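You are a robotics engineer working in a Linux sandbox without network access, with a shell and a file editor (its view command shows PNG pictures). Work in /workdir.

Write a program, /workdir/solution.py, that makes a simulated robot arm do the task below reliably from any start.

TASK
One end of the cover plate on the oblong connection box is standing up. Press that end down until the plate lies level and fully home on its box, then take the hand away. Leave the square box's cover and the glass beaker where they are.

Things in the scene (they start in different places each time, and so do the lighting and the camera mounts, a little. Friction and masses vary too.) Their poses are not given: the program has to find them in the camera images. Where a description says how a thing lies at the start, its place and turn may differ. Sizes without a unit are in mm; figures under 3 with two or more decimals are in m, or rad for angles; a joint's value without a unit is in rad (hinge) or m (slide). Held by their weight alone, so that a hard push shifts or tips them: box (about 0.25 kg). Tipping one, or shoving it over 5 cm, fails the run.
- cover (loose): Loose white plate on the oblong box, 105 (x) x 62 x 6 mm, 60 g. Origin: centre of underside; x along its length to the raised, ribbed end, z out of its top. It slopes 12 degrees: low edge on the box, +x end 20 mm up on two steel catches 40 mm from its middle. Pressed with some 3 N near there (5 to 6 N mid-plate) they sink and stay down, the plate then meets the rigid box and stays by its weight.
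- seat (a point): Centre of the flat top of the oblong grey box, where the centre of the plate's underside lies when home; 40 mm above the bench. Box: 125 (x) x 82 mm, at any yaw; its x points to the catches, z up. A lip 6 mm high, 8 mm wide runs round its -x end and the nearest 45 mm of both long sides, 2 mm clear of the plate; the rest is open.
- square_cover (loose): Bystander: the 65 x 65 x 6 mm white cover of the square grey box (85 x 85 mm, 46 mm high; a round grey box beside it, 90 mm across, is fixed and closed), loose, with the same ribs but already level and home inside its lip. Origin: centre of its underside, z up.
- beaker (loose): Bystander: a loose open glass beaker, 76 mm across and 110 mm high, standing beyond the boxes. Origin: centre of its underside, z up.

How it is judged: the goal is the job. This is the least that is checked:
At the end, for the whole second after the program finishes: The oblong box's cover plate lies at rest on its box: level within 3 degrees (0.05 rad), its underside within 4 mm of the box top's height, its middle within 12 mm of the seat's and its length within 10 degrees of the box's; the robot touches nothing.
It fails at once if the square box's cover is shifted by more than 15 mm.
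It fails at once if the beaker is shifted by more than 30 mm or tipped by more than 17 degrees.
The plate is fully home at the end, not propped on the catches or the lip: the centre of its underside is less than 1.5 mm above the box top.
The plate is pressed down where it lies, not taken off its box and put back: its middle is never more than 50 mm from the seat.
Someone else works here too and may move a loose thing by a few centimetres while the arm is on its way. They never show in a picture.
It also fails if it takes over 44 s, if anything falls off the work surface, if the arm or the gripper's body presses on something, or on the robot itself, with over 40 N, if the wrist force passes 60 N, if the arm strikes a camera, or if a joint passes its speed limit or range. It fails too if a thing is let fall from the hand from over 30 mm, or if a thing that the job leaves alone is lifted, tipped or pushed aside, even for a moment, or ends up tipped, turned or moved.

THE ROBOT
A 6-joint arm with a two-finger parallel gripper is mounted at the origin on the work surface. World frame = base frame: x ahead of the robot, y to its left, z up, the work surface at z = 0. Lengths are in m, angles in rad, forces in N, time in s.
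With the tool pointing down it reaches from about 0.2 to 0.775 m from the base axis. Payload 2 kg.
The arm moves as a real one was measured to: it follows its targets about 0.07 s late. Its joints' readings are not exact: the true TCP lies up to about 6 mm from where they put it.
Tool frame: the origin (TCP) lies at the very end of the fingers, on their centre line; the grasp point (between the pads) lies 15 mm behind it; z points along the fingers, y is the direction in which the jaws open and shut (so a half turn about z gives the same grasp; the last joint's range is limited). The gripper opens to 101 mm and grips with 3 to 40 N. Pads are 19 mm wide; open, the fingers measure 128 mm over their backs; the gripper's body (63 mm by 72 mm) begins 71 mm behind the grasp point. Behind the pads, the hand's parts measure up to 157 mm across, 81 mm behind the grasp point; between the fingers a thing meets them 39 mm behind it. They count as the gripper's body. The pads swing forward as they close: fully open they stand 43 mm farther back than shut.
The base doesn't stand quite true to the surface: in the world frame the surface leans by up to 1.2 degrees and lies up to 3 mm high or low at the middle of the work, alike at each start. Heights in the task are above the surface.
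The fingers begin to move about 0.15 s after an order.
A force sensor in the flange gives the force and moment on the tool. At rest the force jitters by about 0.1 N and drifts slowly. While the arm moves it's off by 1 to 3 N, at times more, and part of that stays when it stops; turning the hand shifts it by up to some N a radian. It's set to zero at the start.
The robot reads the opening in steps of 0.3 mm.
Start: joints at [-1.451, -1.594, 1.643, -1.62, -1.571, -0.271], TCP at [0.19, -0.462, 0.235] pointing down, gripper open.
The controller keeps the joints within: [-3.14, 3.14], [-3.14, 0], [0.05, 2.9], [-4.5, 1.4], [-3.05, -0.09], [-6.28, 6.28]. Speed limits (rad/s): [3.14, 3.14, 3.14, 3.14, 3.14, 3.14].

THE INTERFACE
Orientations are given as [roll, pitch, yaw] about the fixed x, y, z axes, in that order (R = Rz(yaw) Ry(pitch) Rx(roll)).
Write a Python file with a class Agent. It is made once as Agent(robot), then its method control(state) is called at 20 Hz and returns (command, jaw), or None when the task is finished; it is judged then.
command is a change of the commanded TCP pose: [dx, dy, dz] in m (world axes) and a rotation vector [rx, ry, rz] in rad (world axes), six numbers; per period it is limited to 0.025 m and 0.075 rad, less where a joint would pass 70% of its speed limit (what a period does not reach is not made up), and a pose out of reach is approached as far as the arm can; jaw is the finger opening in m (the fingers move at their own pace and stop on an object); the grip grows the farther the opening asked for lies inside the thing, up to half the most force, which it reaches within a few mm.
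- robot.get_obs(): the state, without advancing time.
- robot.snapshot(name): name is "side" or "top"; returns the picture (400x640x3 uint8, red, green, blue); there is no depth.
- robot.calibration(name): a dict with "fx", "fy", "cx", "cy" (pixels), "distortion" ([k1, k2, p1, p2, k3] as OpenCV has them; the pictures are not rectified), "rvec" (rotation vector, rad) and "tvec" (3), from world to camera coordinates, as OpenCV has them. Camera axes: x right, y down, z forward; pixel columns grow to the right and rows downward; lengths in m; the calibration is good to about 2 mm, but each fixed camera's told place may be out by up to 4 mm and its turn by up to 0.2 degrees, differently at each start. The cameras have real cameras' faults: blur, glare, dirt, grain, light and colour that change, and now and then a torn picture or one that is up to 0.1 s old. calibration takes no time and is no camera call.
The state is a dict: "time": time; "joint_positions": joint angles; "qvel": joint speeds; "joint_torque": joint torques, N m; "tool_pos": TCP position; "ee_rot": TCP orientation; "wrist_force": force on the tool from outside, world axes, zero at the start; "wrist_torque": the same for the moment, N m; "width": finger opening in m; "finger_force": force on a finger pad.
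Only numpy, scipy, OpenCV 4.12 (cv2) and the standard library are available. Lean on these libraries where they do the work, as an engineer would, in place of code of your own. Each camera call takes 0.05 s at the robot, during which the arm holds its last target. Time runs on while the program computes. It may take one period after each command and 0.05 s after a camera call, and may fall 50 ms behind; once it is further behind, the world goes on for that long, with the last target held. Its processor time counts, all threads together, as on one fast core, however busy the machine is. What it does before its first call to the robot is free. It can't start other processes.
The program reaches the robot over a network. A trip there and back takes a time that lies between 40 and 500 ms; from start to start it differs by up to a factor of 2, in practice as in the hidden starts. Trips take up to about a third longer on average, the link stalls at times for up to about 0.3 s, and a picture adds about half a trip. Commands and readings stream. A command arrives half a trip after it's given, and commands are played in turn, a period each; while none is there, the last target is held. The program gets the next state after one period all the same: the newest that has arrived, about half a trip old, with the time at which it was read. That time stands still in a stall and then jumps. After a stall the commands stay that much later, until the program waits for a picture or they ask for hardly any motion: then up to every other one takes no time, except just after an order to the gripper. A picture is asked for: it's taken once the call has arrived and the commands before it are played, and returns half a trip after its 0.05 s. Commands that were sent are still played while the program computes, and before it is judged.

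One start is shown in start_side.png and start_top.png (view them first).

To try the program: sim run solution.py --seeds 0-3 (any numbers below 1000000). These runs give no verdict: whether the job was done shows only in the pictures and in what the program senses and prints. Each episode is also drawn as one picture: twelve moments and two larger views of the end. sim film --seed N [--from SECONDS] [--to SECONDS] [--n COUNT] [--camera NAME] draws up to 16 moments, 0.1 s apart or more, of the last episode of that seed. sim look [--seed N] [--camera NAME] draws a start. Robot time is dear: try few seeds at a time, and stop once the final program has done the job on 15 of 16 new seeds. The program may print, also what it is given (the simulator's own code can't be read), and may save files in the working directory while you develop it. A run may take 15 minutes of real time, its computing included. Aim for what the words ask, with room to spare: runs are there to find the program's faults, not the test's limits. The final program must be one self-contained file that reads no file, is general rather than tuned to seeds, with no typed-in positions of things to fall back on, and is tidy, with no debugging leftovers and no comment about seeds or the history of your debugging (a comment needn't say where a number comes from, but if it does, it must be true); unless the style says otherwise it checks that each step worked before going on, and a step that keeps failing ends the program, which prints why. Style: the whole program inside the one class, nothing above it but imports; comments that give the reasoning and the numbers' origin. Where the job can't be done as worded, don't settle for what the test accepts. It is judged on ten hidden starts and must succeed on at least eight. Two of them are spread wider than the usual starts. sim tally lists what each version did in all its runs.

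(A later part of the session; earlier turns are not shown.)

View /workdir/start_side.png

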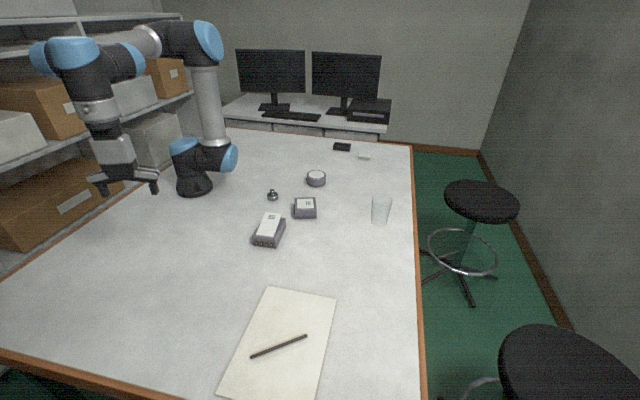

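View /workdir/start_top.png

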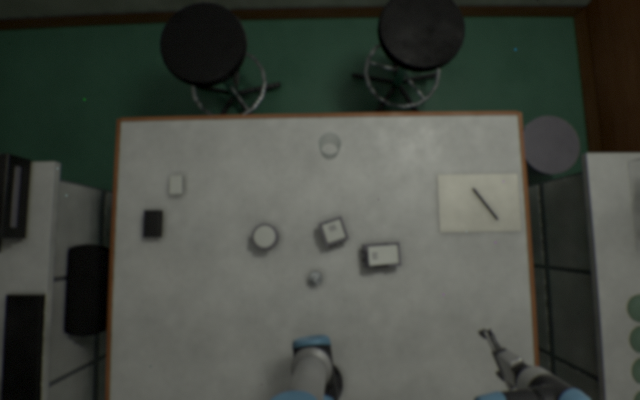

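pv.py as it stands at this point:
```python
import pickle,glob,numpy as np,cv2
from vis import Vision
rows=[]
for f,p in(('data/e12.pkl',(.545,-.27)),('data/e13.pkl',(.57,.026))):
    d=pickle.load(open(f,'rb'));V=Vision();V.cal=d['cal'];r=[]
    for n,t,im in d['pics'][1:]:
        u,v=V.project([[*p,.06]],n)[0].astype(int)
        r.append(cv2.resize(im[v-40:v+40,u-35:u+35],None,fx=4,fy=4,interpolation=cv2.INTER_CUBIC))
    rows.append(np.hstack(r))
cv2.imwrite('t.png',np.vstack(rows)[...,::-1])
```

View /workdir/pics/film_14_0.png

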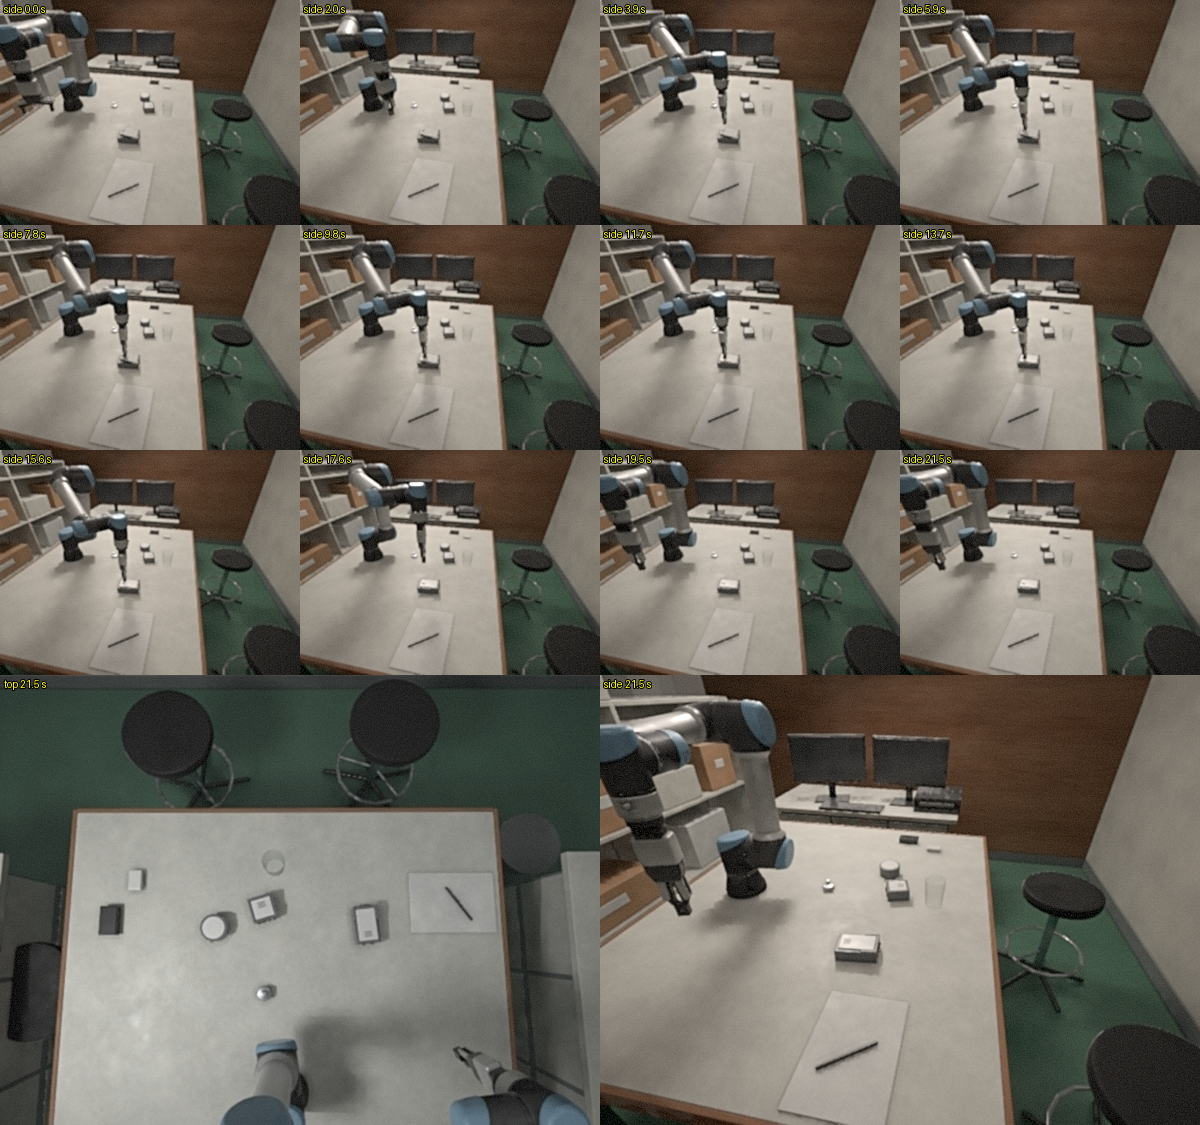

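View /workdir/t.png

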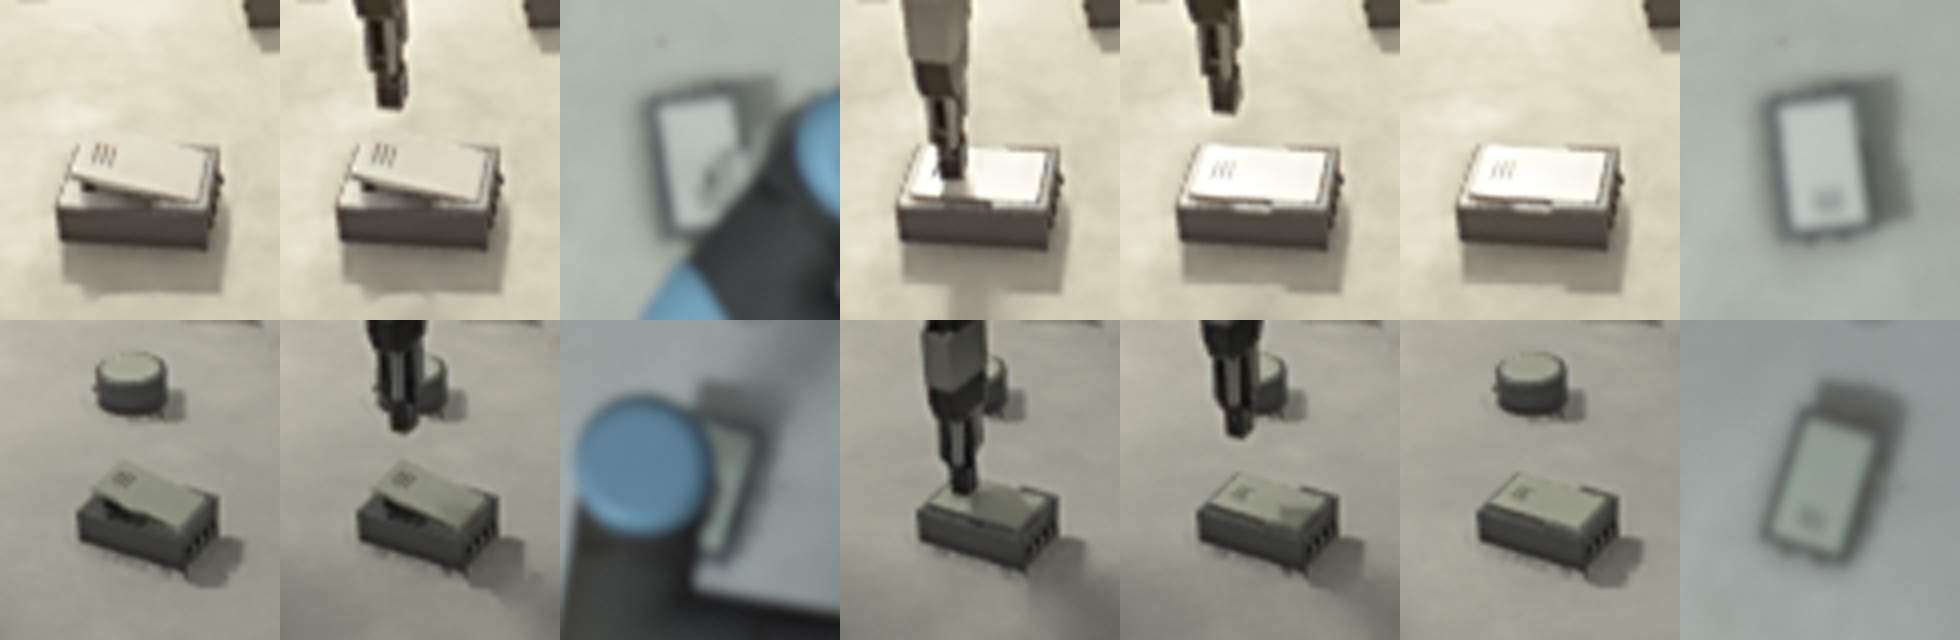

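```bash
cd /workdir; cat > solution.py <<'E'
import cv2
import numpy as np
from scipy.optimize import approx_fprime, least_squares
from scipy.spatial.transform import Rotation


class Agent:
    """Presses the raised end of the oblong box's cover plate home with the shut fingers.

    1. From the start pose, clear of both views, fit a model of box and plate to the pictures.
    2. Hover over the raised end and look again, as someone may have moved the box meanwhile.
    3. Press until the plate meets the box, then feel whether its middle is as low as that end.
    4. Go back to the start pose and see that the plate lies level. If not, begin again.

    A "pose" is (x, y, yaw, slope): the seat, the box's heading and the plate's slope.
    Steps that take time are generators, which yield one command per period.
    """

    # Sizes from the task description.
    BOX = np.array([0.125, 0.082, 0.040])
    PLATE = np.array([0.105, 0.062, 0.006])
    LIP_LENGTH, LIP_WIDTH, LIP_HEIGHT = 0.045, 0.008, 0.006
    SLOPE = np.radians(12)
    HOME_Z = BOX[2] + PLATE[2]
    PERIOD = 0.05

    # Judged by eye from the pictures: the ribbed patch's corners, from the plate's
    # middle, and each camera's blur (Gaussian sigma, pixels).
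    RIBS = (0.022, -0.012), (0.040, 0.012)
    BLUR = {"top": 1.5, "side": 0.5}
    # Share of the grey-level variance that the model may leave unexplained. From above the
    # oblong box leaves about 0.05 and the square one over 0.2. From the side, neighbours
    # get into the background, so more is allowed.
    MAX_MISFIT = {"top": 0.16, "side": 0.35}
    # On a plate that is home the side camera reads a degree or two, on a raised one about 12.
    LEVEL = np.radians(4)

    # The TCP aims this far from the plate's middle. The tips' leading edge then bears just
    # inside the catches (40 mm), with room for 15 mm of camera and arm error every way.
    PRESS_X = 0.025
    TRAVEL_Z = 0.19  # 80 mm above the beaker's rim
    HOVER_Z = 0.125  # the tips are still above the side camera's line of sight to the plate
    PRESS_FROM_Z = 0.076  # 12 mm above the raised plate, for the lean of the bench and arm error

    # The catches measure about 3 N at the end and need up to 6 N mid-plate; more is the box.
    TOUCH_FORCE, FIRM_FORCE = 1.5, 8.0
    # Against the box the force was measured to rise by about 15 N per mm of command. The
    # command may lead the reported TCP only by so much, which bounds the overshoot to some
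    # 22 N (long lead) or 10 N (short lead) however late the readings come.
    STIFFNESS = 15000.0
    LONG_LEAD, SHORT_LEAD = 0.0015, 0.0007

    # Of the 44 s allowed: the latest start of a press, and the time to leave off and lift.
    LAST_PRESS, GIVE_UP = 32.0, 39.5

    def __init__(self, robot):
        cv2.setNumThreads(1)  # all threads' processor time counts
        self.robot = robot
        self.calibration = {name: robot.calibration(name) for name in ("top", "side")}
        self.state = None
        self.target = None  # commanded TCP x, y, z and yaw; the tool keeps pointing down
        self.script = self.run()

    def control(self, state):
        self.state = state
        command = next(self.script, None)
        return None if command is None else (command, 0.0)

    # ------------------------------------------------------------------ the job

    def run(self):
        self.target = start = np.r_[self.state["tool_pos"], self.state["ee_rot"][2]]
        yield self.command(start)  # the fingers shut while the first pictures are taken
        pressed = felt_home = False
        for _ in range(6):
            views = self.locate(pressed)
            if views is None:
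                self.report("the oblong box was not made out in both pictures")
            elif felt_home and views["side"][0][3] < self.LEVEL:
                self.report(f"done: the plate is home, seen at {np.degrees(views['side'][0][3]):.1f} degrees")
                return
            elif self.state["time"] < self.LAST_PRESS:
                felt_home = False
                pose = self.merge(views["top"][0], views["side"][0])
                if (yield from self.approach(pose)) and self.unmoved(*views["side"]):
                    pressed = True
                    felt_home = yield from self.press(pose)
                yield from self.withdraw(start)
            else:
                break
            yield self.command(self.target)  # brings a fresh state after the pictures
            if self.state["time"] > self.GIVE_UP - 1.0:
                break
        self.report("stopped, out of time or tries: the plate "
                    + ("felt home but was not seen to be level" if felt_home else "is not known to be home"))

    def approach(self, pose):
        """Brings the tips over the raised end, side by side across the plate so it cannot roll."""
        spot = pose[:2] + self.PRESS_X * self.heading(pose)[:2]
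        yaw = self.target[3] + (pose[2] - self.target[3] + np.pi / 2) % np.pi - np.pi / 2
        for _ in range(2):
            yield from self.move([*spot, self.TRAVEL_Z, yaw])
            yield from self.move([*spot, self.HOVER_Z, yaw])
            if (yield from self.arrive()) and self.state["width"] < 0.005:
                return True
        self.report("the hand did not get over the plate with its fingers shut")
        return False

    def unmoved(self, pose, misfit):
        """Whether the side camera still sees the box where it did; the arm hides it from above."""
        for _ in range(2):  # one picture may be torn
            now, misfit_now = self.fit(pose, self.picture("side"), "side")
            # 4 mm is less than a pixel, yet well above the fit's scatter of about 1 mm.
            if (np.linalg.norm(now[:2] - pose[:2]) < 0.004 and abs(now[2] - pose[2]) < 0.07
                    and misfit_now < 1.5 * misfit + 0.08):
                return True
        self.report("the box is no longer where it was seen: backing off to look again")
        return False

    def press(self, pose):
        """Presses the raised end down and tells whether the plate then feels home."""
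        heading = self.heading(pose)
        yield from self.move([*self.target[:2], self.PRESS_FROM_Z, self.target[3]])
        # The plate swings about its low edge, so the pressed spot moves 3 mm outward as it
        # sinks 18 mm. The tips go with it, so as not to drag the plate against the lip.
        end = yield from self.feel_down(heading / 6, self.HOME_Z + 0.003)
        if end is None:
            return False
        end_touch, end_firm = end

        # The cameras cannot resolve 1.5 mm, but two heights felt close together can.
        yield from self.move(self.target + [0, 0, 0.005, 0])
        yield from self.move([*pose[:2], end_firm + 0.003, self.target[3]])
        middle = yield from self.feel_down(np.zeros(3), np.inf)
        if middle is None:
            return False
        proud = middle[0] - end_firm
        self.report(f"the end sank {1000 * (end_touch - end_firm):.1f} mm; "
                    f"the middle is felt {1000 * proud:+.1f} mm above it")
        # The bench's lean accounts for up to 0.6 mm either way.
        return abs(proud) < 0.0012

    def feel_down(self, drift, careful_z):
        """Sinks until stopped firmly. Returns the heights of the touch and of the stop, or None.

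        The tips move sideways by `drift` per unit of sinking while in contact.
        """
        if not (yield from self.arrive()):
            self.report("the hand did not reach the point to press from")
            return None
        # Every move leaves an offset in the force sensor, so it is zeroed here, at rest.
        readings = []
        for _ in range(6):
            yield self.command(self.target)
            readings.append(self.state["wrist_force"][2])
        zero = np.median(readings)
        touch_z = self.state["tool_pos"][2]
        while self.state["time"] < self.GIVE_UP:
            z, force = self.state["tool_pos"][2], self.state["wrist_force"][2] - zero
            if force > self.FIRM_FORCE:
                return touch_z, z
            if z < self.HOME_Z - 0.02:
                self.report("the fingers missed the plate")
                return None
            if force < self.TOUCH_FORCE:
                touch_z = z
            # Ease off for the last 3 of the 18 mm that the end has to sink.
            lead = self.SHORT_LEAD if z < max(careful_z, touch_z - 0.015) else self.LONG_LEAD
            lowest = z - lead - max(force, 0) / self.STIFFNESS
            sink = np.clip(self.target[2] - lowest, 0, lead / 6)  # spread over the link's delay
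            sideways = drift * (force >= self.TOUCH_FORCE)
            yield self.command(self.target + np.r_[sink * (sideways - [0, 0, 1]), 0])
        self.report("out of time while pressing")
        return None

    def withdraw(self, start):
        """Lifts straight up and, time permitting, returns to the start pose."""
        yield from self.move([*self.target[:2], self.TRAVEL_Z, self.target[3]])
        if self.state["time"] < self.GIVE_UP - 1.5:
            yield from self.move(start)
        yield from self.arrive()

    def report(self, text):
        print(f"{self.state['time']:5.1f} s: {text}")

    # ------------------------------------------------------------------ motion

    @staticmethod
    def heading(pose):
        return np.array([np.cos(pose[2]), np.sin(pose[2]), 0.0])

    def command(self, target):
        change = target - self.target
        self.target = target
        return np.r_[change[:3], 0, 0, change[3]]

    def move(self, goal):
        """A straight, smooth move. Peaks of 0.45 m/s and 1.2 rad/s stay inside the step limits."""
        origin, way = self.target, np.asarray(goal) - self.target
        duration = 1.5 * max(np.linalg.norm(way[:3]) / 0.45, abs(way[3]) / 1.2, 0.35)
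        for s in np.linspace(0, 1, int(duration / self.PERIOD) + 2)[1:]:
            yield self.command(origin + s * s * (3 - 2 * s) * way)

    def arrive(self):
        """Waits for the arm to report the target; if it never does, takes over where it stands."""
        for _ in range(30):
            yield self.command(self.target)
            if np.linalg.norm(self.state["tool_pos"] - self.target[:3]) < 0.0005:
                return True
        self.target = np.r_[self.state["tool_pos"], self.target[3]]
        return False

    # ------------------------------------------------------------------ finding the box

    def picture(self, camera):
        return self.robot.snapshot(camera).mean(axis=2, dtype=np.float32)

    def locate(self, pressed):
        """Returns {camera: (pose, misfit)} of the oblong box, or None if the views do not agree."""
        # The side picture comes first, so that unmoved() catches any shift during the others.
        side = self.picture("side")
        top = np.median([self.picture("top") for _ in range(3)], axis=0)  # outvotes a torn one
        slope = 0.0 if pressed else self.SLOPE
        for x, y, yaw in self.candidates(top):
            # Which end is which shows in the ribs from above and in the slope from the side.
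            options = []
            for turn in (0, np.pi):
                above = self.fit(np.array([x, y, yaw + turn, slope]), top, "top", free=3)
                placed, _ = self.fit(above[0], side, "side", free=3)
                options.append({"top": above, "side": self.fit(placed, side, "side")})
            views = min(options, key=lambda option: option["top"][1] + option["side"][1])
            gap = views["side"][0] - views["top"][0]
            # The cameras' errors and the bench's lean can part the two views by some 25 mm.
            if (all(views[name][1] < self.MAX_MISFIT[name] for name in views)
                    and np.linalg.norm(gap[:2]) < 0.03 and abs(gap[2]) < 0.15
                    and (pressed or abs(gap[3]) < self.SLOPE / 2)):
                return views
        return None

    def merge(self, top, side):
        """The side camera judges range poorly, so it is averaged in only across its line of sight."""
        sight = top[:2] - self.eye("side")[:2]
        across = np.array([-sight[1], sight[0]]) / np.linalg.norm(sight)
        return top + np.r_[across * (across @ (side - top)[:2]) / 2, 0, 0]

    def candidates(self, image):
        """The best (x, y, yaw) matches in the top picture for a light plate in a dark rim."""
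        step = 0.004  # about a pixel
        x, y = np.meshgrid(np.arange(0.05, 0.87, step), np.arange(-0.75, 0.75, step), indexing="ij")
        pixels = self.project(np.dstack([x, y, np.full_like(x, self.HOME_Z + 0.009)]), "top")
        # A plan view at the raised plate's mean height; the logarithm evens out the lighting.
        plan = cv2.remap(np.log(image + 8), pixels.astype(np.float32), None, cv2.INTER_LINEAR,
                         borderMode=cv2.BORDER_REPLICATE)
        a, b = np.mgrid[-21:22, -21:22] * step
        yaws = np.arange(0, np.pi, np.pi / 20)
        scores = []
        for yaw in yaws:
            outside = np.maximum(abs(a * np.cos(yaw) + b * np.sin(yaw)) - self.PLATE[0] / 2,
                                 abs(b * np.cos(yaw) - a * np.sin(yaw)) - self.PLATE[1] / 2)
            rim = np.exp(-((outside - 0.005) / 0.007) ** 2).astype(np.float32)
            # Normalised correlation over little more than the box, to keep its shadow out.
            mask = (outside < 0.016).astype(np.float32)
            mask /= mask.sum()
            template = (rim * mask).sum() - rim
            template *= mask / np.sqrt((template ** 2 * mask).sum())
            variance = cv2.filter2D(plan ** 2, -1, mask) - cv2.filter2D(plan, -1, mask) ** 2
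            # The floor under the variance keeps the bare bench's grain from matching.
            scores.append(cv2.filter2D(plan, -1, template) / np.sqrt(abs(variance) + 0.02 ** 2))
        best, which = np.max(scores, axis=0), np.argmax(scores, axis=0)
        radius = np.hypot(x, y)
        best[(radius < 0.18) | (radius > 0.82)] = -1  # the arm's reach, and a little more
        # The box scores about 0.7 and other things up to 0.5; only close rivals are tried too.
        least = max(best.max() - 0.12, 0.4)
        found = []
        while len(found) < 3 and best.max() >= least:
            i = np.unravel_index(best.argmax(), best.shape)
            found.append((x[i], y[i], yaws[which[i]]))
            best[np.hypot(x - x[i], y - y[i]) < 0.06] = -1
        return found

    def fit(self, pose, image, camera, free=4):
        """Adjusts the first `free` numbers of the pose to the picture. Returns (pose, misfit)."""
        grid, mask, values = self.window(pose, image, camera)
        if len(values) < 100:  # out of the picture
            return pose, np.inf
        u, v = (grid[:2, mask] - grid[:2, mask].mean(axis=1, keepdims=True)) / 20
        smooth = np.c_[np.ones_like(u), u, v, u * u, u * v, v * v].astype(float)
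        unit = np.array([0.004, 0.004, 0.08, 0.08])  # each moves an edge by about a pixel

        def changed(change):
            return pose + np.pad(change, (0, 4 - free)) * unit

        def residual(change):
            # The lighting is unknown, so the shades are solved for: one per surface, with
            # a gradient on the plate's top and a smooth variation on the bench.
            layers = self.render(changed(change), camera, grid)[mask]
            bench = 1 - layers.sum(axis=1, keepdims=True)
            basis = np.hstack([layers, layers[:, 5:6] * smooth[:, 1:3], bench * smooth])
            shades = np.linalg.solve(basis.T @ basis + 0.01 * np.eye(basis.shape[1]), basis.T @ values)
            return basis @ shades - values

        result = least_squares(residual, np.zeros(free), lambda change: approx_fprime(change, residual, 0.05),
                               loss="soft_l1", f_scale=0.3, ftol=1e-3, max_nfev=12)
        return changed(result.x), np.mean(result.fun ** 2)

    def window(self, pose, image, camera):
        """Pixel coordinates round the box, a mask of its outline plus 3 pixels, and the values in it."""
        length, width, _ = self.BOX / 2
        corners = [(a, b, z) for a in (-length, length) for b in (-width, width) for z in (0, 0.06)]
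        pixels = self.project(Rotation.from_euler("z", pose[2]).apply(corners) + [*pose[:2], 0], camera)
        size = np.array(image.shape[::-1])
        u0, v0 = np.clip(pixels.min(axis=0).astype(int) - 5, 0, size - 1)
        u1, v1 = np.clip(pixels.max(axis=0).astype(int) + 6, 1, size)
        v, u = np.mgrid[v0:v1, u0:u1]
        mask = np.zeros(u.shape, np.uint8)
        cv2.fillConvexPoly(mask, cv2.convexHull(np.round(pixels - [u0, v0]).astype(np.int32)), 1)
        mask = cv2.dilate(mask, np.ones((7, 7), np.uint8)) > 0
        values = image[v0:v1, u0:u1][mask]
        return np.array([u, v, np.ones_like(u)], np.float32), mask, (values - values.mean()) / (values.std() + 1e-6)

    # ------------------------------------------------------------------ the model

    def render(self, pose, camera, grid):
        """How much of each pixel each surface covers.

        Layers: 0-2 the box's x, y, z faces; 3-5 the plate's; 6 the shade under it; 7 the ribs.
        """
        eye = self.eye(camera)
        turn = Rotation.from_euler("z", pose[2]).as_matrix()
        tilt = turn @ Rotation.from_euler("y", -pose[3]).as_matrix()
        seat = np.array([*pose[:2], self.BOX[2]])
        (bx, by, bz), (px, py, pz) = self.BOX / [2, 2, 1], self.PLATE / [2, 2, 1]
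        middle = seat + px * (tilt[:, 0] - turn[:, 0])  # the plate hinges on its low edge
        seen = turn.T @ (eye - seat)

        def on_box(low, high, layers=(0, 1, 2)):
            return self.faces(low, high, layers, turn, seat, eye)

        def on_plate(low, high, layers):
            return self.faces(low, high, layers, tilt, middle, eye)

        lip_end, wall, height = self.LIP_LENGTH - bx, self.LIP_WIDTH, self.LIP_HEIGHT
        lips = [(on_box((-bx, -by, 0), (wall - bx, by, height)), seen[0] < -bx),
                (on_box((-bx, -by, 0), (lip_end, wall - by, height)), seen[1] < -by),
                (on_box((-bx, by - wall, 0), (lip_end, by, height)), seen[1] > by)]
        solids = [on_box((-bx, -by, -bz), (bx, by, 0)),  # painted from back to front
                  on_box((-px, -py, 0), (px, py, 0), (None, None, 6)),
                  *(lip for lip, near in lips if not near),
                  on_plate((-px, -py, 0), (px, py, pz), (3, 4, 5)),
                  on_plate((*self.RIBS[0], pz), (*self.RIBS[1], pz), (None, None, 7)),
                  *(lip for lip, near in lips if near)]

        # Coverage ramps across each edge, so that it is smooth in the pose as the fit needs.
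        quads = self.project([quad for solid in solids for _, quad in solid], camera)
        edges = np.roll(quads, -1, axis=1) - quads
        normals = edges[..., ::-1] * [-1, 1] / (np.linalg.norm(edges, axis=2, keepdims=True) + 1e-9)
        normals *= np.sign(np.sum(normals * (quads.mean(axis=1, keepdims=True) - quads), axis=2, keepdims=True))
        lines = np.dstack([normals, 0.5 - np.sum(normals * quads, axis=2)]).astype(np.float32)
        inside = np.clip(lines @ grid.reshape(3, -1), 0, 1)
        coverage = iter(np.maximum(inside[:, :2] + inside[:, 2:] - 1, 0).prod(axis=1))
        layers = np.zeros((8, inside.shape[2]), np.float32)
        for solid in solids:
            parts = [(layer, next(coverage)) for layer, _ in solid]
            layers *= 1 - np.minimum(sum(part for _, part in parts), 1)
            for layer, part in parts:
                layers[layer] += part
        return cv2.GaussianBlur(layers.T.reshape(*grid.shape[1:], 8), (0, 0), self.BLUR[camera])

    @staticmethod
    def faces(low, high, layers, rotation, origin, eye):
        """(layer, world corners) of each face of a cuboid that is turned toward the eye."""
        seen = rotation.T @ (eye - origin)
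        result = []
        for axis, layer in enumerate(layers):
            if layer is None or low[axis] <= seen[axis] <= high[axis]:
                continue
            u, v = (axis + 1) % 3, (axis + 2) % 3
            quad = np.empty((4, 3))
            quad[:, axis] = high[axis] if seen[axis] > high[axis] else low[axis]
            quad[:, u] = low[u], high[u], high[u], low[u]
            quad[:, v] = low[v], low[v], high[v], high[v]
            result.append((layer, quad @ rotation.T + origin))
        return result

    def project(self, points, camera):
        c = self.calibration[camera]
        matrix = np.array([[c["fx"], 0, c["cx"]], [0, c["fy"], c["cy"]], [0, 0, 1]])
        rvec, tvec, distortion = (np.asarray(c[key], float) for key in ("rvec", "tvec", "distortion"))
        points = np.asarray(points, float)
        pixels, _ = cv2.projectPoints(points.reshape(-1, 3), rvec, tvec, matrix, distortion)
        return pixels.reshape(*points.shape[:-1], 2)

    def eye(self, camera):
        c = self.calibration[camera]
        return -Rotation.from_rotvec(c["rvec"]).inv().apply(c["tvec"])
E
cat > off.py <<'E'
import numpy as np,pickle,glob,time,cv2
from solution import Agent
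np.set_printoptions(precision=4,suppress=True,linewidth=200)
class R:
    def __init__(s,cal,img): s.cal=cal;s.img=img;s.k=0
    def calibration(s,n): return s.cal[n]
    def snapshot(s,n): s.k+=1;return s.img[n][s.k%len(s.img[n])]
def show(tag,A,pr):
    t=time.process_time();v=A.locate(pr)
    print(tag,None if v is None else (v['top'][0][:3],(v['side'][0]-v['top'][0])[:3],'%.1f %.3f %.3f'%(np.degrees(v['side'][0][3]),v['top'][1],v['side'][1])),round(time.process_time()-t,2));return v
if __name__=='__main__':
  for f in sorted(glob.glob('data/g*')):
    d=pickle.load(open(f,'rb'));A=Agent(R(d['cal'],d['img']));A.report=lambda t:0;v=show(f,A,False);w=show('   as pressed',A,True)
    p,m=v['side'];miss=0
    for r in(.01,.02,.04):
        for a in np.arange(0,6.28,.785): miss+=A.unmoved(p+[r*np.cos(a),r*np.sin(a),0,0],m)
    print('   unmoved',A.unmoved(p,m),'missed shifts',miss)
  for f in ('data/e12.pkl','data/e13.pkl'):
    d=pickle.load(open(f,'rb'));show(f,Agent(R(d['cal'],{'side':[d['pics'][-2][2]],'top':[d['pics'][-1][2]]})),True)
E
OMP_NUM_THREADS=1 python3 off.py
```

```text
data/g00.pkl (array([ 0.545 , -0.2705,  3.24  ]), array([-0.0053,  0.0024,  0.0145]), '12.6 0.039 0.075') 0.85
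   as pressed (array([ 0.5462, -0.2732,  3.2827]), array([-0.0065,  0.0051, -0.0284]), '12.6 0.037 0.075') 0.75
   unmoved True missed shifts 0
data/g01.pkl (array([0.5698, 0.0264, 2.8172]), array([ 0.0067, -0.0109,  0.0108]), '12.1 0.057 0.063') 0.73
   as pressed (array([0.5738, 0.026 , 2.8103]), array([ 0.0028, -0.0107,  0.0176]), '12.2 0.060 0.058') 0.76
   unmoved True missed shifts 0
data/g02.pkl (array([0.5894, 0.2832, 3.7278]), array([-0.0003, -0.0069, -0.0274]), '13.2 0.046 0.079') 0.77
   as pressed (array([0.5904, 0.283 , 3.7016]), array([-0.0005, -0.0139, -0.1067]), '8.1 0.050 0.096') 0.87
   unmoved True missed shifts 0
data/g03.pkl (array([0.5389, 0.0441, 0.5257]), array([ 0.0032, -0.0039, -0.0337]), '13.0 0.089 0.181') 0.65
   as pressed (array([0.5387, 0.0452, 0.5242]), array([ 0.0034, -0.0054, -0.0323]), '13.0 0.102 0.180') 0.84
   unmoved True missed shifts 1
data/g04.pkl (array([0.5758, 0.2018, 3.6544]), array([-0.0008, -0.0019,  0.0033]), '11.4 0.022 0.041') 0.79
   as pressed (array([0.5763, 0.2033, 3.6626]), array([-0.0014, -0.0033, -0.0072]), '11.3 0.040 0.040') 0.78
   unmoved True missed shifts 0
data/g05.pkl (array([ 0.4022, -0.2594,  4.923 ]), array([-0.0005, -0.001 ,  0.0244]), '12.0 0.045 0.072') 0.81
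   as pressed (array([ 0.4017, -0.2614,  4.9118]), array([-0.0001,  0.0003,  0.0336]), '-6.0 0.047 0.149') 0.69
   unmoved True missed shifts 0
data/g06.pkl (array([ 0.559 , -0.1965,  5.5039]), array([ 0.0032,  0.0057, -0.0115]), '13.5 0.030 0.058') 0.81
   as pressed (array([ 0.5598, -0.197 ,  5.5017]), array([ 0.0024,  0.0062, -0.009 ]), '13.3 0.031 0.058') 0.83
   unmoved True missed shifts 0
data/g07.pkl (array([ 0.6118, -0.346 ,  4.5739]), array([-0.0039,  0.0051, -0.0108]), '12.7 0.042 0.055') 0.89
   as pressed (array([ 0.6133, -0.349 ,  4.6057]), array([-0.0054,  0.0082, -0.0424]), '12.7 0.039 0.055') 1.0
   unmoved True missed shifts 0
data/g08.pkl (array([0.5006, 0.3692, 1.8144]), array([ 0.0009, -0.0117,  0.0117]), '12.4 0.023 0.092') 0.64
   as pressed (array([0.5008, 0.3718, 1.8069]), array([ 0.001 , -0.0152,  0.0163]), '12.6 0.032 0.091') 0.75
   unmoved True missed shifts 0
data/g09.pkl (array([ 0.4042, -0.3806,  1.7475]), array([-0.0076,  0.0015,  0.0028]), '13.5 0.060 0.034') 0.95
   as pressed (array([ 0.4038, -0.382 ,  1.7558]), array([-0.0071,  0.0029, -0.0061]), '13.5 0.069 0.034') 0.97
   unmoved True missed shifts 0
data/g10.pkl (array([ 0.4639, -0.3068,  4.0647]), array([-0.0039,  0.0073,  0.0138]), '12.5 0.038 0.047') 0.72
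   as pressed (array([ 0.4635, -0.3098,  4.0894]), array([-0.0035,  0.0101, -0.0091]), '12.6 0.038 0.047') 0.96
   unmoved True missed shifts 0
data/g11.pkl (array([0.4648, 0.1845, 3.357 ]), array([ 0.0023,  0.0034, -0.0052]), '12.3 0.039 0.073') 0.63
   as pressed (array([0.4646, 0.1874, 3.2903]), array([0.0025, 0.0005, 0.0275]), '11.5 0.068 0.068') 0.62
   unmoved True missed shifts 0
data/e12.pkl (array([ 0.5451, -0.2708,  3.2435]), array([-0.0053,  0.0027,  0.0129]), '1.5 0.037 0.032') 0.67
data/e13.pkl (array([0.5711, 0.026 , 2.8153]), array([ 0.0054, -0.0102,  0.0141]), '1.2 0.053 0.053') 0.6
```

```bash
cd /workdir; python3 - <<'E'
s=open('solution.py').read()
s=s.replace('''        slope = 0.0 if pressed else self.SLOPE
''','''        # A fit begun at the wrong slope may stay there, so after a press both are tried.
        slopes = (self.SLOPE, 0.0) if pressed else (self.SLOPE,)
''').replace('''for turn in (0, np.pi):
''','''for turn, slope in product((0, np.pi), slopes):
''').replace('import cv2\n','from itertools import product\n\nimport cv2\n',1).replace('felt_home and views["side"][0][3] < self.LEVEL','felt_home and abs(views["side"][0][3]) < self.LEVEL')
open('solution.py','w').write(s)
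E
sed -i 's/miss+=A.unmoved(p+\[r\*np.cos(a),r\*np.sin(a),0,0\],m)/miss+=r*A.unmoved(p+[r*np.cos(a),r*np.sin(a),0,0],m)/' off.py
OMP_NUM_THREADS=1 python3 off.py | grep -E "pressed|0.0[0-9]$|/e"
cat > dev_tail.py <<'E'


Base = Agent
class Agent(Base):
    def __init__(s, r):
        super().__init__(r); s.log=[]; s.pics=[]
        np.set_printoptions(precision=4,suppress=True,linewidth=200)
    def picture(s,n):
        im=s.robot.snapshot(n); s.pics.append((n,s.state['time'],im)); return im.mean(axis=2,dtype=np.float32)
    def locate(s,p):
        v=super().locate(p); print('   ',v and [(a,round(float(b),3)) for a,b in v.values()]); return v
    def control(s,st):
        c=super().control(st)
        s.log.append(np.r_[st['time'],s.target[:3],st['tool_pos'],st['wrist_force']])
        if c is None:
            import pickle,os
            f='data/d%02d.pkl'%len(os.listdir('data'));print(f)
            pickle.dump(dict(log=s.log,pics=s.pics,cal=s.calibration),open(f,'wb'))
        return c
E
cat solution.py dev_tail.py > dev.py; sim run dev.py --seeds 2-5
```

```text
   as pressed (array([ 0.5462, -0.2732,  3.2827]), array([-0.0065,  0.0051, -0.0284]), '12.6 0.037 0.075') 1.12
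   as pressed (array([0.5698, 0.0264, 2.8172]), array([ 0.0067, -0.0111,  0.0105]), '12.2 0.057 0.058') 1.05
   as pressed (array([0.5894, 0.2832, 3.7278]), array([-0.0003, -0.0069, -0.0274]), '13.2 0.046 0.079') 1.37
   as pressed (array([0.5389, 0.0441, 0.5257]), array([ 0.0032, -0.0039, -0.0337]), '13.0 0.089 0.181') 0.96
   unmoved True missed shifts 0.04
   as pressed (array([0.5758, 0.2018, 3.6544]), array([-0.0008, -0.0019,  0.0033]), '11.4 0.022 0.041') 1.14
   as pressed (array([ 0.4022, -0.2594,  4.923 ]), array([-0.0005, -0.001 ,  0.0244]), '12.0 0.045 0.072') 0.95
   as pressed (array([ 0.559 , -0.1965,  5.5039]), array([ 0.0032,  0.0057, -0.0115]), '13.5 0.030 0.058') 1.22
   as pressed (array([ 0.6133, -0.349 ,  4.6057]), array([-0.0054,  0.0082, -0.0424]), '12.7 0.039 0.055') 1.56
   as pressed (array([0.5006, 0.3692, 1.8144]), array([ 0.0009, -0.0117,  0.0117]), '12.4 0.023 0.092') 0.87
   as pressed (array([ 0.4042, -0.3806,  1.7475]), array([-0.0076,  0.0015,  0.0028]), '13.5 0.060 0.034') 1.41
   as pressed (array([ 0.4639, -0.3068,  4.0647]), array([-0.0039,  0.0073,  0.0138]), '12.5 0.038 0.047') 1.3
   as pressed (array([0.4648, 0.1845, 3.357 ]), array([ 0.0023,  0.0034, -0.0052]), '12.3 0.039 0.073') 1.0
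data/e12.pkl (array([ 0.5451, -0.2708,  3.2435]), array([-0.0053,  0.0027,  0.0129]), '1.5 0.037 0.032') 1.1
data/e13.pkl (array([0.5689, 0.0264, 2.8219]), array([ 0.0076, -0.0107,  0.0075]), '1.2 0.052 0.053') 1.05
seed 2: ran (25.95 s, 0.92 s of it while the program computed)
  peaks (forces smoothed over 0.04 s; joint_speed as a share of its limit): {'wrist_N': 13.26, 'joint_speed': 0.62}
  printed:
        [(array([0.5894, 0.2832, 3.7268, 0.2094]), 0.047), (array([0.5891, 0.2763, 3.7003, 0.2302]), 0.079)]
     19.5 s: the end sank 17.8 mm; the middle is felt +0.4 mm above it
        [(array([0.5903, 0.2838, 3.7162, 0.    ]), 0.051), (array([0.5889, 0.2766, 3.6977, 0.0413]), 0.093)]
     23.1 s: done: the plate is home, seen at 2.4 degrees
    data/d16.pkl
seed 3: ran (22.68 s, 0.83 s of it while the program computed)
  peaks (forces smoothed over 0.04 s; joint_speed as a share of its limit): {'wrist_N': 12.91, 'joint_speed': 0.66}
  printed:
        [(array([0.5388, 0.0441, 0.5265, 0.2094]), 0.088), (array([0.5421, 0.0402, 0.4928, 0.2248]), 0.181)]
     17.0 s: the end sank 19.1 mm; the middle is felt +0.2 mm above it
        [(array([0.5399, 0.0439, 0.5252, 0.2094]), 0.066), (array([0.5422, 0.0393, 0.5009, 0.0439]), 0.196)]
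     19.9 s: done: the plate is home, seen at 2.5 degrees
    data/d15.pkl
seed 4: ran (28.88 s, 0.88 s of it while the program computed)
  peaks (forces smoothed over 0.04 s; joint_speed as a share of its limit): {'wrist_N': 15.18, 'joint_speed': 0.65}
  printed:
        [(array([0.5757, 0.2017, 3.6551, 0.2094]), 0.024), (array([0.5749, 0.1997, 3.6607, 0.2036]), 0.039)]
     21.9 s: the end sank 18.9 mm; the middle is felt +0.3 mm above it
        [(array([0.5766, 0.2027, 3.6499, 0.    ]), 0.028), (array([0.5746, 0.1996, 3.6581, 0.0296]), 0.037)]
     25.4 s: done: the plate is home, seen at 1.7 degrees
    data/d17.pkl
seed 5: ran (19.62 s, 0.84 s of it while the program computed)
  peaks (forces smoothed over 0.04 s; joint_speed as a share of its limit): {'wrist_N': 15.32, 'joint_speed': 0.37}
  printed:
        [(array([ 0.4022, -0.2594,  4.9241,  0.2094]), 0.045), (array([ 0.4017, -0.2605,  4.9472,  0.2095]), 0.071)]
     15.0 s: the end sank 18.7 mm; the middle is felt +0.0 mm above it
        [(array([ 0.4038, -0.2589,  4.9423,  0.2094]), 0.038), (array([ 0.4024, -0.2604,  4.9471,  0.0634]), 0.075)]
     16.9 s: done: the plate is home, seen at 3.6 degrees
    data/d14.pkl
seed 2 drawn, picture: /workdir/pics/film_18_2.png
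seed 3 drawn, picture: /workdir/pics/film_18_3.png
seed 4 drawn, picture: /workdir/pics/film_18_4.png
seed 5 drawn, picture: /workdir/pics/film_18_5.png
4 run
```

```bash
cd /workdir; cat > chk.py <<'E'
import numpy as np,pickle,glob,cv2,sys
from off import R,Agent
rows=[]
for f in sys.argv[1:]:
    d=pickle.load(open(f,'rb'));P=d['pics'];S=[p[2] for p in P if p[0]=='side'];T=[p[2] for p in P if p[0]=='top']
    A=Agent(R(d['cal'],{'side':S[:1],'top':T[:3]}));v=A.locate(False);p,m=v['side']
    g=lambda i:i.mean(2,dtype='f4')
    q,n=A.fit(p,g(S[1]),'side');print(f,'hover',q-p,round(m,3),round(n,3))
    L=np.array(d['log']);k=np.where(L[:,6]<.0765)[0];print('   press',L[k[0],0],L[k[-1],0],'zmin',L[:,6].min())
    r=[]
    for n,im in(('side',S[0]),('side',S[1]),('side',S[-1]),('top',T[0]),('top',T[-1])):
        u,w=A.project([[*p[:2],.04]],n)[0].astype(int)
        c=im[w-32:w+32,u-32:u+32].astype(float);c=(c-c.min())/np.ptp(c)*255
        r.append(cv2.resize(c.astype('u1'),None,fx=5,fy=5,interpolation=cv2.INTER_CUBIC))
    rows.append(np.hstack(r))
cv2.imwrite('t.png',np.vstack(rows)[...,::-1])
E
python3 chk.py data/d1[4-7].pkl
```

View /workdir/t.png

```text
data/d14.pkl hover [ 0.0001  0.0002 -0.0006  0.0033] 0.071 0.181
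   press 4.125 15.2583 zmin 0.04486313396531977
data/d15.pkl hover [-0.0003  0.0006 -0.0032 -0.0094] 0.181 0.209
   press 5.125 17.3833 zmin 0.042851535948641904
data/d16.pkl hover [-0.     -0.0001  0.0012  0.0012] 0.079 0.077
   press 5.8 19.85 zmin 0.0407557625053048
data/d17.pkl hover [-0.0009  0.0033  0.0008  0.0138] 0.039 0.053
   press 6.4333 22.4 zmin 0.041504347714583806
```

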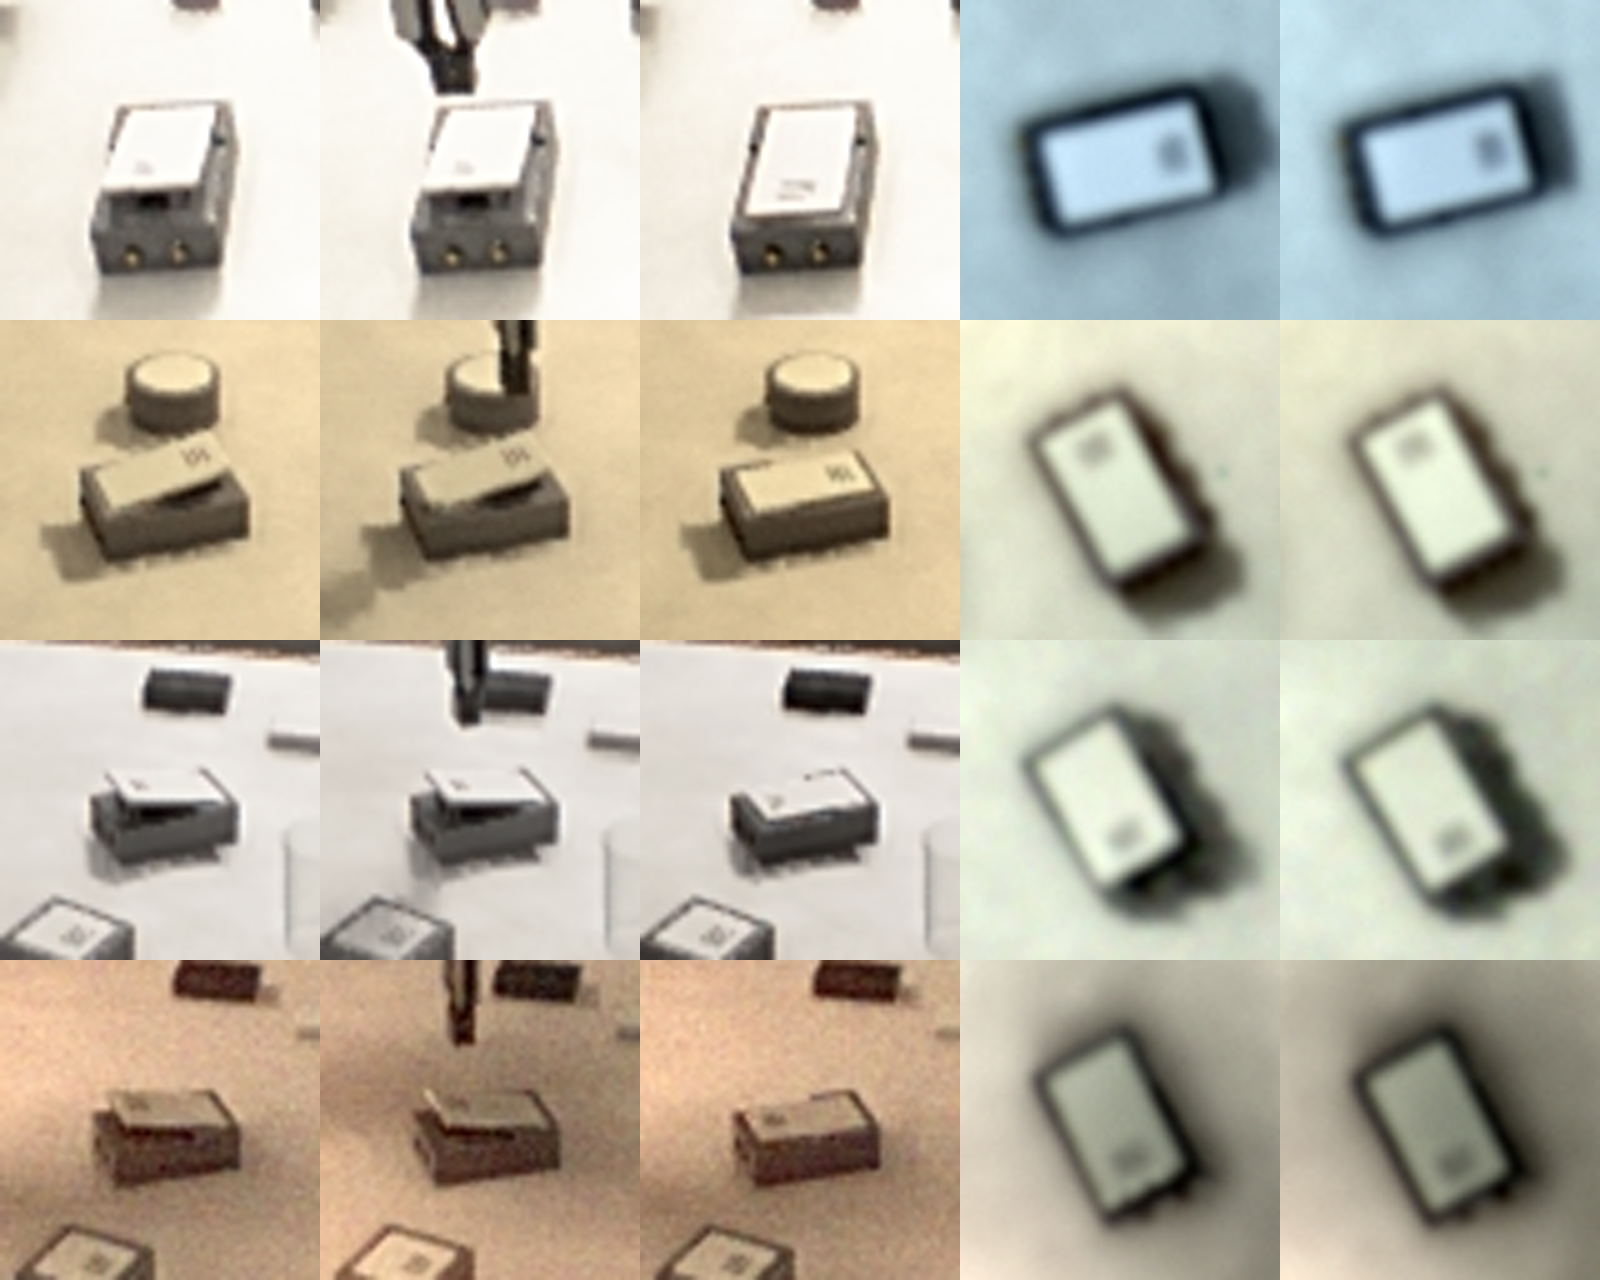

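```bash
cd /workdir; python3 - <<'E'
s=open('solution.py').read()
def rep(a,b):
    global s
    assert s.count(a)==1,a
    s=s.replace(a,b)
rep('''    # On a plate that is home the side camera reads a degree or two, on a raised one about 12.
    LEVEL = np.radians(4)
''','''    # The side camera reads up to 4 degrees on a plate that feels home and about 12 on a
    # raised one. So it only tells up from down; the fine check is made by touch.
    LEVEL = SLOPE / 2
''')
rep("HOVER_Z = 0.125  # the tips are still above the side camera's line of sight to the plate","HOVER_Z = 0.14  # the tips are still above the side camera's line of sight to the box")
rep("PRESS_FROM_Z = 0.076  # 12 mm above the raised plate, for the lean of the bench and arm error","PRESS_FROM_Z = 0.073  # 9 mm above the raised plate; should that be too little, the catches yield")
rep("22 N (long lead) or 10 N (short lead)","30 N (long lead) or 12 N (short lead)")
rep("0.0015, 0.0007","0.002, 0.0008")
rep("32.0, 39.5","29.0, 40.0")
rep('self.unmoved(*views["side"])','self.unmoved(views["side"][0])')
a=s.index("    def unmoved");b=s.index("    def press(")
s=s[:a]+'''    def unmoved(self, pose):
        """Whether the side camera still sees the box where it did; the arm hides it from above."""
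        grid, mask, _ = self.window(pose, self.side_before, "side")
        u, v = grid[:2].astype(int)
        reach = 20  # pixels: 60 mm or more at the boxes' distance from this camera
        for _ in range(2):  # one picture may be torn
            side = self.picture("side")
            # A search for the box's earlier look finds a large shift, the fit a small one or a turn.
            area = np.pad(side, reach, "edge")[v.min():v.max() + 2 * reach + 1, u.min():u.max() + 2 * reach + 1]
            match = cv2.matchTemplate(area, self.side_before[v, u], cv2.TM_CCOEFF_NORMED, mask=mask.astype(np.uint8))
            shift = np.subtract(cv2.minMaxLoc(np.nan_to_num(match, posinf=0))[3], reach)
            change = self.fit(pose, side, "side")[0] - pose
            # The fit was seen to scatter by up to 3.5 mm along the line of sight.
            if abs(shift).max() <= 1 and np.linalg.norm(change[:2]) < 0.006 and abs(change[2]) < 0.08:
                return True
        self.report("the box is no longer where it was seen: backing off to look again")
        return False

'''+s[b:]
rep('''        side = self.picture("side")
        top =''','''        self.side_before = side = self.picture("side")
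        top =''')
rep('''        self.script = self.run()''','''        self.side_before = None  # the side picture in which the box was last located
        self.script = self.run()''')
rep('''        The tips move sideways by `drift` per unit of sinking while in contact.
''','''        The tips move sideways by `drift` per unit of sinking while in contact. If they
        are still in the air at `careful_z`, the first thing they meet may well be rigid.
''')
rep('''            # Ease off for the last 3 of the 18 mm that the end has to sink.
            lead = self.SHORT_LEAD if z < max(careful_z, touch_z - 0.015) else self.LONG_LEAD
''','''            # Also ease off for the last 3 of the 18 mm that the end has to sink.
            lead = self.SHORT_LEAD if touch_z < careful_z or touch_z - z > 0.015 else self.LONG_LEAD
''')
rep("self.HOME_Z + 0.003)","self.HOME_Z + 0.005)")
rep("end_firm + 0.003","end_firm + 0.0025")
rep("Peaks of 0.45 m/s and 1.2 rad/s stay inside the step limits.","Peaks of 0.4 m/s and 0.9 rad/s keep the controller from clipping steps.")
rep("/ 0.45, abs(way[3]) / 1.2, 0.35","/ 0.4, abs(way[3]) / 0.9, 0.3")
rep("self.GIVE_UP - 1.0","self.GIVE_UP - 1.5")
rep('''self.state["time"] < self.GIVE_UP - 1.5:
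            yield from self.move(start)''','''self.state["time"] < self.GIVE_UP - 2.5:  # the way back takes up to 4 s
            yield from self.move(start)''')
open('solution.py','w').write(s)
E
cat > off2.py <<'E'
# shift test: warp the side picture as if the box had slid on the bench
import numpy as np,pickle,glob,cv2
from off import R,Agent
for f in sorted(glob.glob('data/[gd]*')):
    d=pickle.load(open(f,'rb'))
    img=d.get('img') or {n:[p[2] for p in d['pics'] if p[0]==n][:2] for n in('side','top')}
    A=Agent(R(d['cal'],{'side':img['side'][:1],'top':img['top']}));A.report=lambda t:0
    p=A.locate(False)['side'][0];im=img['side'][1]
    A.robot.img['side']=[im];same=A.unmoved(p);miss=[]
    for r in(.01,.02,.03,.05):
        for a in np.arange(0,6.28,.785):
            s=np.diff(A.project([[*p[:2],.04],[p[0]+r*np.cos(a),p[1]+r*np.sin(a),.04]],'side'),axis=0)[0]
            A.robot.img['side']=[cv2.warpAffine(im,np.c_[np.eye(2),s],(640,400))]
            if A.unmoved(p):miss.append(r)
    print(f,same,miss)
E
OMP_NUM_THREADS=1 python3 off2.py
```

```bash
cd /workdir; cat solution.py dev_tail.py > dev.py; sim run dev.py --seeds 6-13 | grep -v drawn
```

```text
data/d14.pkl True []
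data/d15.pkl True []
data/d16.pkl True []
data/d17.pkl True []
data/g00.pkl True []
data/g01.pkl True []
data/g02.pkl True []
data/g03.pkl True []
data/g04.pkl True []
data/g05.pkl True []
data/g06.pkl True []
data/g07.pkl True []
data/g08.pkl True []
data/g09.pkl True []
data/g10.pkl True []
data/g11.pkl True []
```

```text
seed 6: ran (19.3 s, 1.02 s of it while the program computed)
  peaks (forces smoothed over 0.04 s; joint_speed as a share of its limit): {'wrist_N': 14.85, 'joint_speed': 0.31}
  printed:
        [(array([ 0.5589, -0.1965,  5.5048,  0.2094]), 0.033), (array([ 0.5623, -0.1912,  5.4881,  0.2402]), 0.052)]
     13.6 s: the end sank 19.7 mm; the middle is felt -0.0 mm above it
        [(array([ 0.5604, -0.1963,  5.505 ,  0.    ]), 0.026), (array([ 0.5622, -0.1908,  5.4884,  0.0192]), 0.06)]
     16.3 s: done: the plate is home, seen at 1.1 degrees
    data/d20.pkl
seed 7: ran (17.73 s, 1.06 s of it while the program computed)
  peaks (forces smoothed over 0.04 s; joint_speed as a share of its limit): {'wrist_N': 17.57, 'joint_speed': 0.38}
  printed:
        [(array([ 0.6118, -0.346 ,  4.5735,  0.2094]), 0.042), (array([ 0.6079, -0.3408,  4.5632,  0.2235]), 0.054)]
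     12.3 s: the end sank 5.3 mm; the middle is felt +0.1 mm above it
        [(array([ 0.6119, -0.3475,  4.572 ,  0.    ]), 0.048), (array([ 0.6085, -0.3406,  4.5573,  0.0096]), 0.049)]
     14.8 s: done: the plate is home, seen at 0.6 degrees
    data/d18.pkl
seed 8: ran (24.13 s, 0.83 s of it while the program computed)
  peaks (forces smoothed over 0.04 s; joint_speed as a share of its limit): {'wrist_N': 14.82, 'joint_speed': 0.41}
  printed:
        [(array([0.5003, 0.369 , 1.8131, 0.2094]), 0.02), (array([0.5016, 0.3574, 1.8255, 0.2156]), 0.093)]
     16.7 s: the end sank 18.5 mm; the middle is felt +0.6 mm above it
        [(array([0.5012, 0.3695, 1.8127, 0.    ]), 0.023), (array([0.5021, 0.3565, 1.8193, 0.014 ]), 0.122)]
     21.0 s: done: the plate is home, seen at 0.8 degrees
    data/d21.pkl
seed 9: ran (17.1 s, 1.02 s of it while the program computed)
  peaks (forces smoothed over 0.04 s; joint_speed as a share of its limit): {'wrist_N': 15.19, 'joint_speed': 0.36}
  printed:
        [(array([ 0.4042, -0.3806,  1.7466,  0.2094]), 0.059), (array([ 0.3966, -0.379 ,  1.7501,  0.2344]), 0.034)]
     12.3 s: the end sank 18.4 mm; the middle is felt +0.4 mm above it
        [(array([ 0.4042, -0.3817,  1.7501,  0.    ]), 0.057), (array([ 0.3967, -0.3789,  1.7473,  0.0094]), 0.032)]
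     14.1 s: done: the plate is home, seen at 0.5 degrees
    data/d19.pkl
seed 10: ran (18.68 s, 1.06 s of it while the program computed)
  peaks (forces smoothed over 0.04 s; joint_speed as a share of its limit): {'wrist_N': 16.13, 'joint_speed': 0.46}
  printed:
        [(array([ 0.4639, -0.3069,  4.0633,  0.2094]), 0.038), (array([ 0.46  , -0.2995,  4.0748,  0.2209]), 0.039)]
     13.1 s: the end sank 18.8 mm; the middle is felt +0.1 mm above it
        [(array([ 0.4637, -0.3089,  4.0595,  0.    ]), 0.03), (array([ 0.4601, -0.2993,  4.0741,  0.0024]), 0.056)]
     15.8 s: done: the plate is home, seen at 0.1 degrees
    data/d22.pkl
seed 11: ran (23.77 s, 0.99 s of it while the program computed)
  peaks (forces smoothed over 0.04 s; joint_speed as a share of its limit): {'wrist_N': 20.5, 'joint_speed': 0.38}
  printed:
        [(array([0.4638, 0.1859, 3.3234, 0.2094]), 0.065), (array([0.4669, 0.1882, 3.3192, 0.2072]), 0.079)]
     16.6 s: the end sank 18.9 mm; the middle is felt +0.3 mm above it
        [(array([0.4652, 0.1821, 3.3817, 0.2094]), 0.077), (array([0.4673, 0.1884, 3.3102, 0.0397]), 0.092)]
     20.3 s: done: the plate is home, seen at 2.3 degrees
    data/d24.pkl
seed 12: ran (19.97 s, 1.02 s of it while the program computed)
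  peaks (forces smoothed over 0.04 s; joint_speed as a share of its limit): {'wrist_N': 15.62, 'joint_speed': 0.5}
  printed:
        [(array([ 0.5055, -0.3183,  4.2465,  0.2094]), 0.036), (array([ 0.5002, -0.317 ,  4.2774,  0.222 ]), 0.033)]
     14.3 s: the end sank 18.7 mm; the middle is felt +0.1 mm above it
        [(array([ 0.5048, -0.3164,  4.2685,  0.    ]), 0.034), (array([ 0.5004, -0.3171,  4.2737,  0.0049]), 0.029)]
     16.7 s: done: the plate is home, seen at 0.3 degrees
    data/d23.pkl
seed 13: ran (19.3 s, 1.18 s of it while the program computed)
  peaks (forces smoothed over 0.04 s; joint_speed as a share of its limit): {'wrist_N': 12.73, 'joint_speed': 0.32}
  printed:
        [(array([ 0.5935, -0.3276,  4.7937,  0.2094]), 0.031), (array([ 0.5862, -0.3237,  4.7887,  0.2242]), 0.049)]
     13.5 s: the end sank 19.1 mm; the middle is felt +0.1 mm above it
        [(array([ 0.5937, -0.3283,  4.7931,  0.    ]), 0.039), (array([ 0.5865, -0.3232,  4.7824,  0.0104]), 0.042)]
     16.1 s: done: the plate is home, seen at 0.6 degrees
    data/d25.pkl
8 run
```

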